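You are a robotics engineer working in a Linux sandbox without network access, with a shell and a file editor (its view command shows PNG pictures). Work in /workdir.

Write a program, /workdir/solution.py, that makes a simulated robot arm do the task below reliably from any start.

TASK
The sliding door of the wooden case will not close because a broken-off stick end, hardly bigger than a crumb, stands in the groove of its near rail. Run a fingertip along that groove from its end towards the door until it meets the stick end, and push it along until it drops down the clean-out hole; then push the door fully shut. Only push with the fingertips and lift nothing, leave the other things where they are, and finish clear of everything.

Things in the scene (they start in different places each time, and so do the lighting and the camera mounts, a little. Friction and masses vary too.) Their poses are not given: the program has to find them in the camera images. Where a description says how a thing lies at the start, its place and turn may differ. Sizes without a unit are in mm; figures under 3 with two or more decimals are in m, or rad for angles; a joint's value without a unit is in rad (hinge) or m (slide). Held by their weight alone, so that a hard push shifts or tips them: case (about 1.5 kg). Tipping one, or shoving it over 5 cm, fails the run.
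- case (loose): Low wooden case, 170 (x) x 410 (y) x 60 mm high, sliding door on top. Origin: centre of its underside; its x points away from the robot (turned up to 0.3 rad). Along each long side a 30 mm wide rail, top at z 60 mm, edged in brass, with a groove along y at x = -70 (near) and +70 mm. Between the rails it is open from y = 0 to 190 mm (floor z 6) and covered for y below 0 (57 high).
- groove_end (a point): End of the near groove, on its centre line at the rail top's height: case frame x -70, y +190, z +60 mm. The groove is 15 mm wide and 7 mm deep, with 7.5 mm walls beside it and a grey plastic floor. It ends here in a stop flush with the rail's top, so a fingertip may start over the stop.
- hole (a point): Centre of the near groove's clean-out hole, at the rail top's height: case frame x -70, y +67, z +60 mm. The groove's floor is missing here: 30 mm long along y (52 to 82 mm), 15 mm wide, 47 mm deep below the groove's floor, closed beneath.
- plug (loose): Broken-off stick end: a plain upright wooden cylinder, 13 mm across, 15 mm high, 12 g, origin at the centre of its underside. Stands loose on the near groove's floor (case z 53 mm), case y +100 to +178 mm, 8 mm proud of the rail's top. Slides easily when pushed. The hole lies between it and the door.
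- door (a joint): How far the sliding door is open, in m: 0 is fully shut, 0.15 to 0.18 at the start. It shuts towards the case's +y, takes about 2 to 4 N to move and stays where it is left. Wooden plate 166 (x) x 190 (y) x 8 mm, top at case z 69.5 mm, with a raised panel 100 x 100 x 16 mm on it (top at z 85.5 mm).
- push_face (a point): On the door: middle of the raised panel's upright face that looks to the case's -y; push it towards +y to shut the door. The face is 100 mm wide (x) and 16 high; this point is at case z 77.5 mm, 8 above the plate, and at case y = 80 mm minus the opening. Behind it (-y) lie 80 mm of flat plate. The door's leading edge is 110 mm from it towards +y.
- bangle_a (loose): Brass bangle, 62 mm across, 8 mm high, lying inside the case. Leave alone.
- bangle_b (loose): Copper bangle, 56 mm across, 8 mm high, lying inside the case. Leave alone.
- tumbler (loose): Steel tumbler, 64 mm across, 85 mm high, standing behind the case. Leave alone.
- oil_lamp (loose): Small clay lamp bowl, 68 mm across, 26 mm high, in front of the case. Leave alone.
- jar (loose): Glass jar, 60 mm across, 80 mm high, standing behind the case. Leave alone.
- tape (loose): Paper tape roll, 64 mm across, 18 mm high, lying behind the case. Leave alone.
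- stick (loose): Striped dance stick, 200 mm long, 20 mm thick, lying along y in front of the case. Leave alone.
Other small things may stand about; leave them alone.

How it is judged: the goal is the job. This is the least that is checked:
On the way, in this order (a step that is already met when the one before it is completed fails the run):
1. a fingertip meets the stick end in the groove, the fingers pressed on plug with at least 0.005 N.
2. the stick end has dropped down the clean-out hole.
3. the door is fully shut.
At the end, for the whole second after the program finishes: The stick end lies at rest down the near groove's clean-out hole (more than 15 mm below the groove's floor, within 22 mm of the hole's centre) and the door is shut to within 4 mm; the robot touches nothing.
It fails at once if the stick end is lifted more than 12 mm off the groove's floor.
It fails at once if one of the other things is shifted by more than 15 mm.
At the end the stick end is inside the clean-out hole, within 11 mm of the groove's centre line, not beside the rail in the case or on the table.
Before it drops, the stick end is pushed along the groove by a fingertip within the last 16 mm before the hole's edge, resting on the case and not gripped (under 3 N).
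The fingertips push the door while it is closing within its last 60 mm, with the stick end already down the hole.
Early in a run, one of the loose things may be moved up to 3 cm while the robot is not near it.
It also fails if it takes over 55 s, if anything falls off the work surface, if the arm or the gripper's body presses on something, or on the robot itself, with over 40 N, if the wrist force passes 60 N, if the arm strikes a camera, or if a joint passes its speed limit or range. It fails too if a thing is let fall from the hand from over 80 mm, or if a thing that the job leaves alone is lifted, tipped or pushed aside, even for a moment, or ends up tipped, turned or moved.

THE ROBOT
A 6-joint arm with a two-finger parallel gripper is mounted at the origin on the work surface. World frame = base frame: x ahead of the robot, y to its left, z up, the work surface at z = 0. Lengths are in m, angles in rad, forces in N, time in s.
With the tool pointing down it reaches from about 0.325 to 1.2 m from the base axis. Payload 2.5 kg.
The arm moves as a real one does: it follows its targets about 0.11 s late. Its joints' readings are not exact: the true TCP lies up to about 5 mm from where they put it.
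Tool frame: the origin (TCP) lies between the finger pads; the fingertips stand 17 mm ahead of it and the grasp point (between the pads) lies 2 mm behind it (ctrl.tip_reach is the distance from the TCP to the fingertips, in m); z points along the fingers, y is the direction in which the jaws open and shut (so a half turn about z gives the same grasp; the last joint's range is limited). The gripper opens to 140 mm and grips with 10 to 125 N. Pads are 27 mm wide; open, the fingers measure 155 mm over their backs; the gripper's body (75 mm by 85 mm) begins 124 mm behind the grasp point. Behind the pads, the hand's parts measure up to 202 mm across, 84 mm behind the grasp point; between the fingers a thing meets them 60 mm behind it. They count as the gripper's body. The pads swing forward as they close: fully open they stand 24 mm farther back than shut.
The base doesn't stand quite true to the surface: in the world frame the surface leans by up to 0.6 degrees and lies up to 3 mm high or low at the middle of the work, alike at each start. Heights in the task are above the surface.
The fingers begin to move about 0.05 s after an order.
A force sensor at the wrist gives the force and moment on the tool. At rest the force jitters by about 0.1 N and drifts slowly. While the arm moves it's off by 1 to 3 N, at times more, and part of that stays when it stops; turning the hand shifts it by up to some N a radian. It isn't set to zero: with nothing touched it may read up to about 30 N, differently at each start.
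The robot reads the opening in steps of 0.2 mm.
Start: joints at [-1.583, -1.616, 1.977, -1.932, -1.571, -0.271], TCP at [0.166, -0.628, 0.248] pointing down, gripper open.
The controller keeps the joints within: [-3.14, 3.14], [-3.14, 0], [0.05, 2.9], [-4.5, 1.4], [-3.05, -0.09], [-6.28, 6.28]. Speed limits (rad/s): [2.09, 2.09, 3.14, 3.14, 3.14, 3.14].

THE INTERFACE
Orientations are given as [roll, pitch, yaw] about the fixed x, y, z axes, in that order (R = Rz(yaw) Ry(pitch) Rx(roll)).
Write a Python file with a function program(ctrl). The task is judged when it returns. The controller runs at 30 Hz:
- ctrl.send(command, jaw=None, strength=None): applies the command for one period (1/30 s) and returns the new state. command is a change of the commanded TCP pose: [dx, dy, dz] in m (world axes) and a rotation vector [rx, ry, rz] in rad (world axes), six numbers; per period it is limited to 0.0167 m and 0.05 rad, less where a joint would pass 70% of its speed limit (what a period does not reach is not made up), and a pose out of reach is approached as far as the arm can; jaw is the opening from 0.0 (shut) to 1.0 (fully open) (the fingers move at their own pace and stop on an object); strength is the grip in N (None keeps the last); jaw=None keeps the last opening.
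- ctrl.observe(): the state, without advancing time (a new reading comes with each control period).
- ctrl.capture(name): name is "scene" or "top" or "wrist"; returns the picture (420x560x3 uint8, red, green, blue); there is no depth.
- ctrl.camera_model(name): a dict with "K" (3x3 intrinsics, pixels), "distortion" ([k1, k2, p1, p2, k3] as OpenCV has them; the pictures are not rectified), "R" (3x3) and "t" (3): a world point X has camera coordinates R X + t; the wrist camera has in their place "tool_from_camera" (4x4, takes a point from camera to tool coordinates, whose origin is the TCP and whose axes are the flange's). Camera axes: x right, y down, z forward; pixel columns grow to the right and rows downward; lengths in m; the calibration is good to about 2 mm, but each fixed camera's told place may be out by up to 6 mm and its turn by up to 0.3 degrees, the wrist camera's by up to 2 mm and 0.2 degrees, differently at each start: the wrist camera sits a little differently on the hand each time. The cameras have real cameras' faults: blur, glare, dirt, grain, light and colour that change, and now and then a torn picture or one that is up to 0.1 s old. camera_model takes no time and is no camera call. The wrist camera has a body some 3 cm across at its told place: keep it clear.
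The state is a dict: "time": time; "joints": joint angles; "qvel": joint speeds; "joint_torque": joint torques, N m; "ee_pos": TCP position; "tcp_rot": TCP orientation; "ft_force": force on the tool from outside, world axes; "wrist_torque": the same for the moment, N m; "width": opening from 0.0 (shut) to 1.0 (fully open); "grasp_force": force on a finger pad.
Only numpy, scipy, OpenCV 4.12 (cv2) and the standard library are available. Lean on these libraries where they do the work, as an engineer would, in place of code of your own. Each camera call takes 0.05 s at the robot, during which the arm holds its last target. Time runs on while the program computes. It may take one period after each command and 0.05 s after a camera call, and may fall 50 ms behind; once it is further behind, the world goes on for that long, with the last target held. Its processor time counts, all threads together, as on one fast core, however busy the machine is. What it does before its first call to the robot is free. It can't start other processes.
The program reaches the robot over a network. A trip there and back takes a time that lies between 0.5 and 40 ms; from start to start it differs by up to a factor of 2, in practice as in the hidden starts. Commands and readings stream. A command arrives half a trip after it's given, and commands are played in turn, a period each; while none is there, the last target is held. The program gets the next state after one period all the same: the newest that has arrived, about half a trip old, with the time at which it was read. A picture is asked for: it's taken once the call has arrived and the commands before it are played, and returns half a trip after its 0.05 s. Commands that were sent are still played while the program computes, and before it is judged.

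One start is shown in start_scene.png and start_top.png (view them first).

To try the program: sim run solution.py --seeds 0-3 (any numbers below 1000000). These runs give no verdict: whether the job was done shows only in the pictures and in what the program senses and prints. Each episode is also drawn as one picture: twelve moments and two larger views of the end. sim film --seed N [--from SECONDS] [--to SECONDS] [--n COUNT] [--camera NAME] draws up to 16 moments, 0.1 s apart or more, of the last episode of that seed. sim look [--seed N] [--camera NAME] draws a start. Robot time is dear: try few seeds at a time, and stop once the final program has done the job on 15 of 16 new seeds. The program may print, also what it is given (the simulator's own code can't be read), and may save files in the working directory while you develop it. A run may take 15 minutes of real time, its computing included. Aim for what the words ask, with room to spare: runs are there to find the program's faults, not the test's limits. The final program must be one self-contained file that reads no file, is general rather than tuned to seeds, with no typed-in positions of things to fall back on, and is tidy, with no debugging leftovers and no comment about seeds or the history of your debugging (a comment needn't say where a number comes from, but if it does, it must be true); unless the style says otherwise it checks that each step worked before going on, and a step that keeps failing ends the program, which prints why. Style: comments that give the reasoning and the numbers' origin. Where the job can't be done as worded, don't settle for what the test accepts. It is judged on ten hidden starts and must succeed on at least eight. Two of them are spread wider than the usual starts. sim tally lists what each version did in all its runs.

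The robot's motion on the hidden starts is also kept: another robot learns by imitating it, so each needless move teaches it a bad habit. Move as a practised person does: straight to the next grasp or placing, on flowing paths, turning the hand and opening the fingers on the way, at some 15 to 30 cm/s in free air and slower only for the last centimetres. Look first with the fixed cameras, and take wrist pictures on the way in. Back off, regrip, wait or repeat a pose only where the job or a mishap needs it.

View /workdir/start_scene.png

View /workdir/start_top.png

```bash
cd /workdir; ls -la; sim --help; nproc; python3 -V
```

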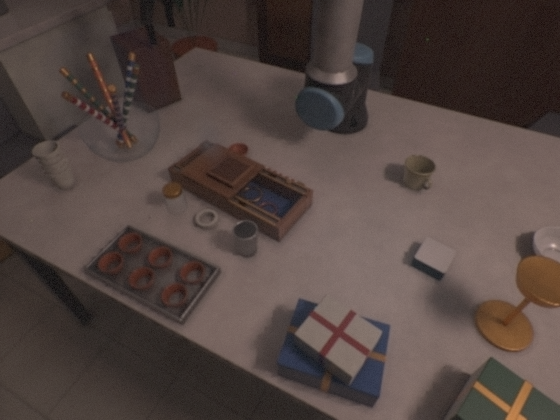

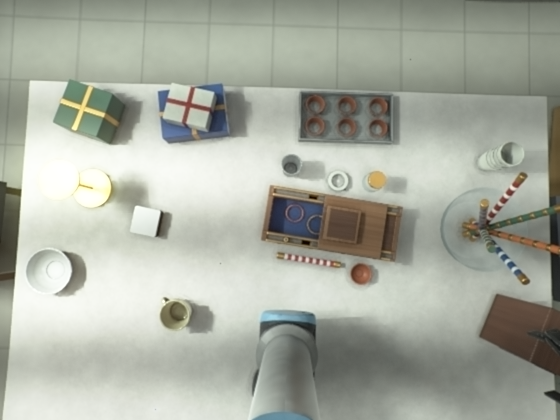

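```text
total 560
drwxr-xr-x  3 agent agent   4096 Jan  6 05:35 .
drwxr-xr-x 23 root  root    4096 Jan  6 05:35 ..
drwxr-xr-x  2 agent agent   4096 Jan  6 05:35 pics
-rw-r--r--  1 agent agent 322768 Jan  1  1970 start_scene.png
-rw-r--r--  1 agent agent 237240 Jan  1  1970 start_top.png
usage: sim [-h] {run,look,film,tally} ...

positional arguments:
  {run,look,film,tally}

options:
  -h, --help            show this help message and exit
4
Python 3.13.15
```

```bash
cd /workdir; sim run --help; sim look --help; sim film --help; mkdir -p d; cat > probe.py <<'E'
import numpy as np, cv2, pickle, time, os
def program(ctrl):
    s=ctrl.observe(); print(s, ctrl.tip_reach, [a for a in dir(ctrl) if not a.startswith('_')])
    out={'s':s}
    for n in ['top','scene','wrist']:
        out[n]=ctrl.capture(n); out[n+'_m']=ctrl.camera_model(n); print(n,out[n+'_m'])
    pickle.dump(out,open('/workdir/d/p_%d.pkl'%(time.time()*1000),'wb'))
E
sim run probe.py --seeds 0-0; ls d pics
```

```text
usage: sim run [-h] [--seeds SEEDS] [--film] program

positional arguments:
  program

options:
  -h, --help     show this help message and exit
  --seeds SEEDS
  --film
usage: sim look [-h] [--seed SEED] [--camera CAMERA]

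options:
  -h, --help       show this help message and exit
  --seed SEED
  --camera CAMERA
usage: sim film [-h] [--seed SEED] [--from START] [--to STOP] [--n N]
                [--camera CAMERA]

options:
  -h, --help       show this help message and exit
  --seed SEED
  --from START
  --to STOP
  --n N
  --camera CAMERA
seed 0: ran (1.45 s)
  peaks (forces smoothed over 0.04 s; joint_speed as a share of its limit): {'wrist_N': 0.03, 'joint_speed': 0.0}
  printed:
    {'time': 0.0, 'joints': array([-1.58301006, -1.61630536,  1.97741897, -1.93189625, -1.57079941,
           -0.27102582]), 'qvel': array([ 6.44086696e-04, -2.27732201e-05, -7.24627316e-04,  6.10571916e-05,
           -2.57475607e-04, -3.16353593e-05]), 'joint_torque': array([-2.04391190e-01, -3.98618547e+01, -4.47955212e+01, -4.28854736e+00,
           -5.23724464e-03,  3.65096003e-03]), 'ee_pos': array([ 0.16633693, -0.62835905,  0.24820411]), 'tcp_rot': array([-3.14159196e+00,  1.40154046e-05, -1.31198424e+00]), 'ft_force': array([  9.04136062,  17.71200747, -29.68895032]), 'wrist_torque': array([ 0.61633678, -0.02014034,  0.17648861]), 'grasp_force': 0.0, 'width': 0.9994285714285712} 0.017 ['IKError', 'camera_model', 'capture', 'observe', 'send', 'tip_reach']
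    top {'K': array([[383.55333333,   0.        , 279.5       ],
           [  0.        , 383.55333333, 209.5       ],
           [  0.        ,   0.        ,   1.        ]]), 'distortion': array([-0.05,  0.06,  0.  ,  0.  ,  0.  ]), 'R': array([[-7.35003357e-03, -9.99972963e-01,  2.25536963e-04],
           [-9.95120172e-01,  7.29217087e-03, -9.84005449e-02],
           [ 9.83962398e-02, -9.47683690e-04, -9.95146864e-01]]), 't': array([0.03276003, 0.55247522, 1.1595661 ])}
    scene {'K': array([[376.075,   0.   , 280.375],
           [  0.   , 375.9  , 209.85 ],
           [  0.   ,   0.   ,   1.   ]]), 'distortion': array([-0.028 ,  0.0185,  0.    ,  0.    ,  0.    ]), 'R': array([[-0.4645177 ,  0.88553319,  0.0073667 ],
           [ 0.66355882,  0.35356294, -0.6593049 ],
           [-0.58644096, -0.30137056, -0.7518396 ]]), 't': array([ 0.20798047, -0.32647174,  1.40060879])}
    wrist {'K': array([[428.39125,   0.     , 276.79625],
           [  0.     , 428.39125, 189.97875],
           [  0.     ,   0.     ,   1.     ]]), 'distortion': array([0., 0., 0., 0., 0.]), 'tool_from_camera': array([[-2.89868234e-04, -9.74251563e-01, -2.25463541e-01,
             7.35717863e-02],
           [ 9.99999951e-01, -2.55532453e-04, -1.81472037e-04,
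             1.43665195e-02],
           [ 1.19186164e-04, -2.25463583e-01,  9.74251589e-01,
            -2.06920175e-01],
           [ 0.00000000e+00,  0.00000000e+00,  0.00000000e+00,
             1.00000000e+00]])}
1 run
d:
p_1799213748856.pkl

pics:
```

```bash
cd /workdir; sim run probe.py --seeds 1-7 >/dev/null; ls d pics; cat > v.py <<'E'
import pickle,glob,cv2,numpy as np
fs=sorted(glob.glob('d/p_*.pkl'))
P=[pickle.load(open(f,'rb')) for f in fs]
for n in ['top','scene']:
  im=np.vstack([np.hstack([p[n] for p in P[i:i+3]]+[np.zeros((420,560,3),np.uint8)]*(3-len(P[i:i+3]))) for i in (0,3,6)])
  if n=='top': im[840:,1120:]=P[0]['wrist']
  cv2.imwrite(f'pics/{n}.png',im[...,::-1])
for p in P:
  print([(-p[n+'_m']['R'].T@p[n+'_m']['t']).round(3) for n in ['top','scene']],p['wrist_m']['tool_from_camera'][:3,3].round(4),p['s']['ee_pos'])
E
python3 v.py
```

View /workdir/pics/top.png

View /workdir/pics/scene.png

```text
d:
p_1799213748856.pkl
p_1799213760218.pkl
p_1799213760263.pkl
p_1799213760312.pkl
p_1799213760363.pkl
p_1799213763404.pkl
p_1799213763691.pkl

pics:
[array([0.436, 0.03 , 1.208]), array([1.135, 0.353, 0.836])] [ 0.0736  0.0144 -0.2069] [ 0.16633693 -0.62835905  0.24820411]
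[array([0.42 , 0.028, 1.231]), array([1.15 , 0.369, 0.823])] [ 0.0736  0.0144 -0.2069] [ 0.16634828 -0.62836171  0.24820417]
[array([0.429, 0.057, 1.237]), array([1.153, 0.361, 0.821])] [ 0.0736  0.0144 -0.2069] [ 0.16635132 -0.62836041  0.24820299]
[array([0.443, 0.041, 1.236]), array([1.153, 0.344, 0.823])] [ 0.0736  0.0144 -0.2069] [ 0.16635397 -0.62836938  0.24821241]
[array([0.417, 0.04 , 1.23 ]), array([1.138, 0.33 , 0.799])] [ 0.0736  0.0144 -0.2069] [ 0.16634552 -0.62837111  0.24820964]
[array([0.429, 0.051, 1.22 ]), array([1.141, 0.34 , 0.824])] [ 0.0736  0.0144 -0.2069] [ 0.16635058 -0.62837179  0.24821761]
[array([0.417, 0.031, 1.213]), array([1.127, 0.338, 0.798])] [ 0.0736  0.0144 -0.2069] [ 0.16634085 -0.62837827  0.24821186]
```

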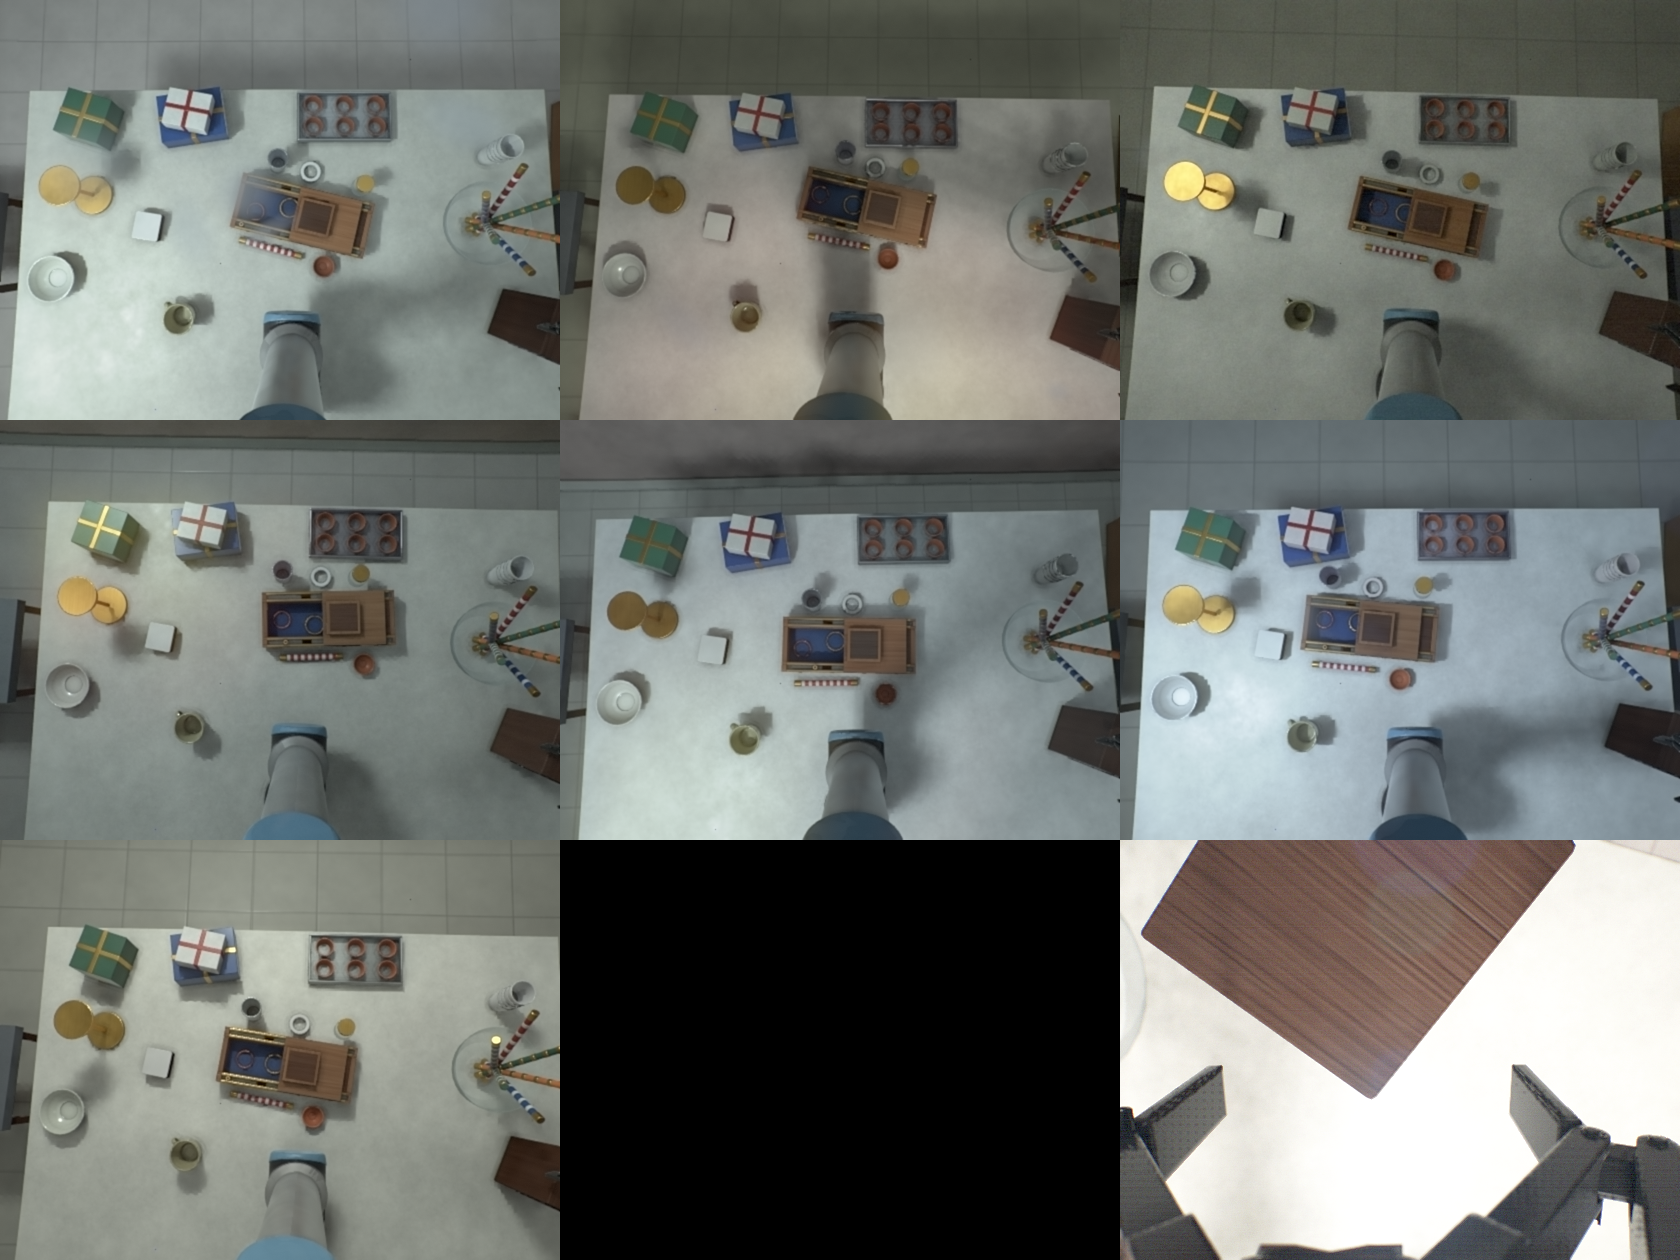

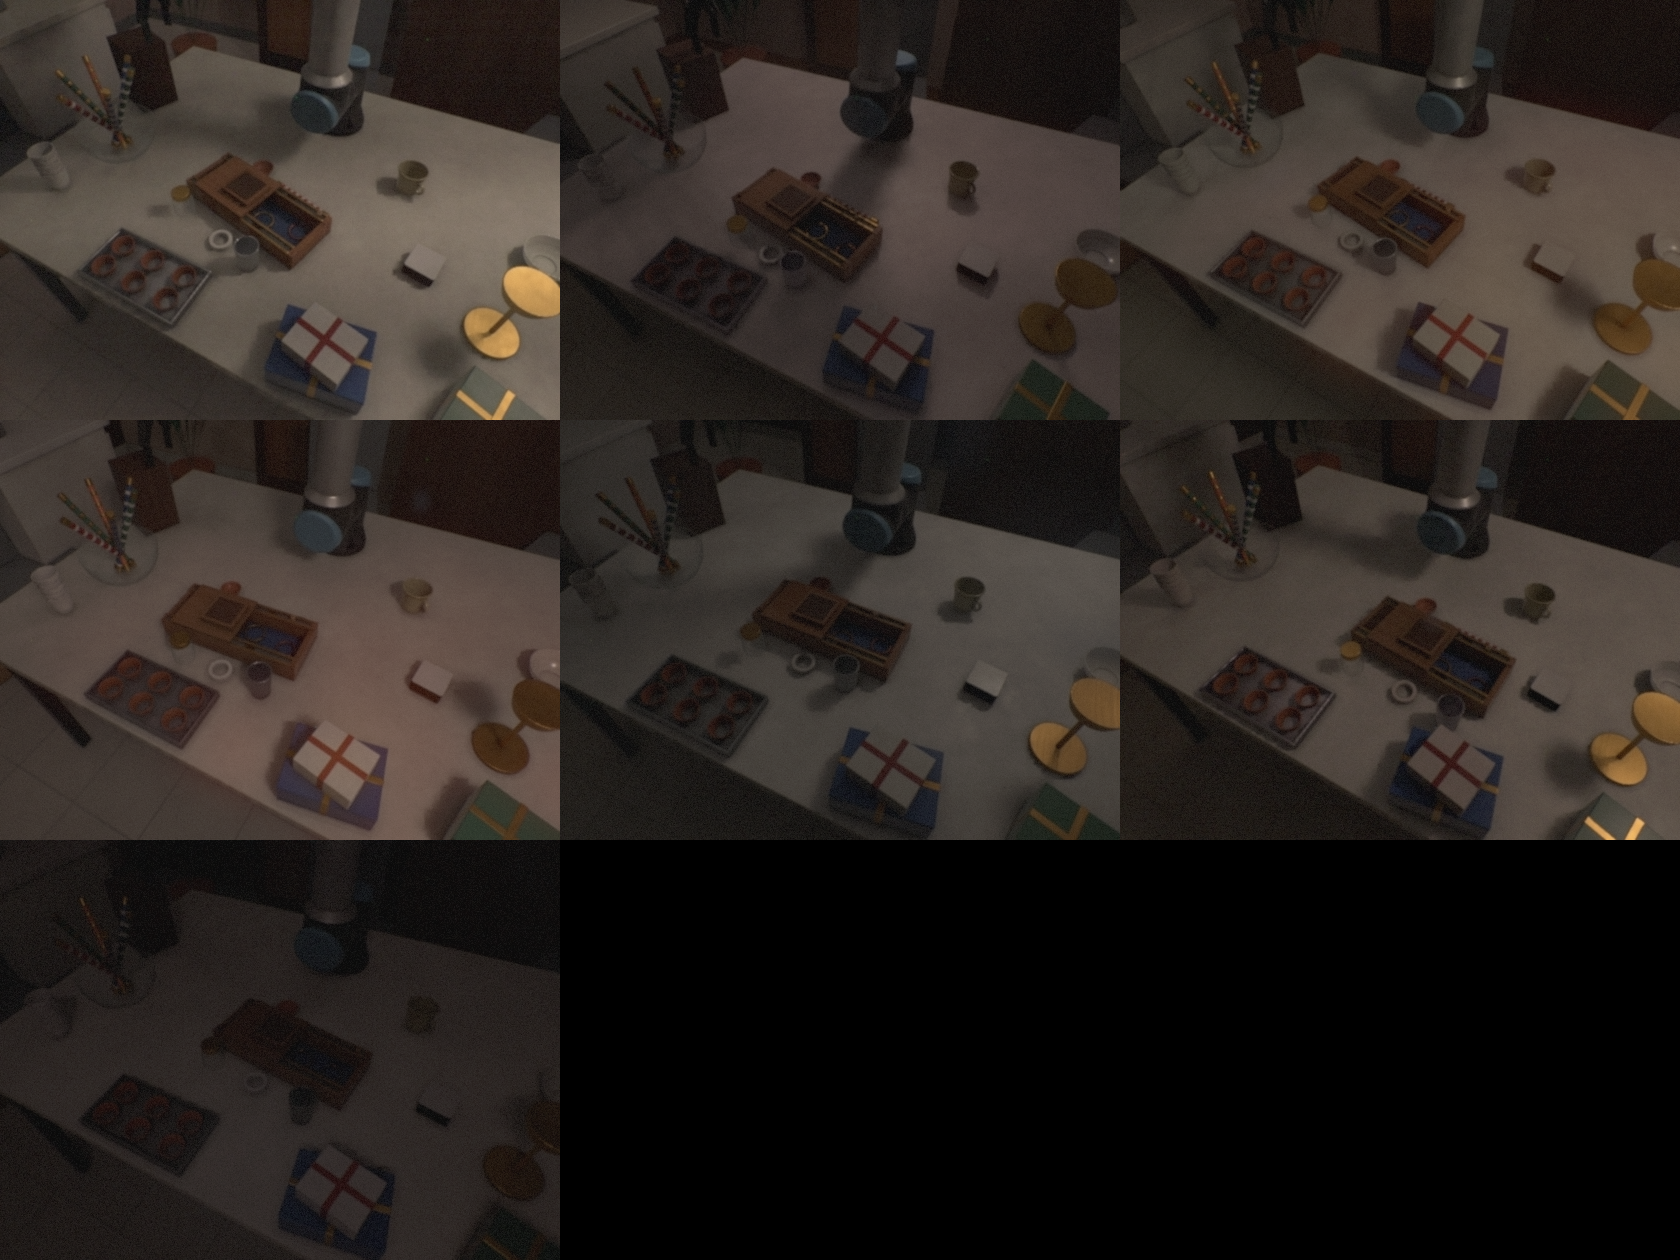

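```bash
cd /workdir; cat > v2.py <<'E'
import pickle,glob,cv2,numpy as np
fs=sorted(glob.glob('d/p_*.pkl'))
P=[pickle.load(open(f,'rb')) for f in fs]
def proj(m,X): return cv2.projectPoints(X.reshape(-1,3).astype(float),cv2.Rodrigues(m['R'])[0],m['t'],m['K'],m['distortion'])[0].reshape(X.shape[:-1]+(2,)).astype(np.float32)
o=[]
for p in P[:6]:
  x,y=np.meshgrid(np.arange(.7,.3,-.001),np.arange(.2,-.45,-.001),indexing='ij')
  uv=proj(p['top_m'],np.dstack([x,y,x*0+.06]))
  o.append(cv2.remap(p['top'],uv,None,cv2.INTER_CUBIC))
cv2.imwrite('pics/r.png',np.vstack([np.hstack(o[i:i+2]) for i in (0,2,4)])[...,::-1])
# triangulate stick tips
p=P[0]
def ray(m,uv):
  n=cv2.undistortPoints(np.array([[uv]],float),m['K'],m['distortion'])[0,0]; d=m['R'].T@np.r_[n,1]; return -m['R'].T@m['t'],d/np.linalg.norm(d)
for a,b in [((525,168),(65,97)),((488,194),(131,57)),((533,274),(131,57)),((488,194),(113,90)),((505,290),(180,100)),((488,333),(165,55)),((503,290),(168,55))]:
  (c1,d1),(c2,d2)=ray(p['top_m'],a),ray(p['scene_m'],b)
  t=np.linalg.lstsq(np.c_[d1,-d2],c2-c1,rcond=None)[0]; print(a,b,(c1+t[0]*d1).round(3),np.linalg.norm(c1+t[0]*d1-c2-t[1]*d2).round(3))
E
python3 v2.py
```

View /workdir/pics/r.png

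```text
(525, 168) (65, 97) [ 0.625 -0.576  0.289] 0.016
(488, 194) (131, 57) [ 0.544 -0.411  0.415] 0.046
(533, 274) (131, 57) [ 0.367 -0.58   0.283] 0.014
(488, 194) (113, 90) [ 0.559 -0.471  0.306] 0.023
(505, 290) (180, 100) [ 0.313 -0.593  0.142] 0.117
(488, 333) (165, 55) [ 0.217 -0.493  0.228] 0.056
(503, 290) (168, 55) [ 0.332 -0.494  0.304] 0.042
```

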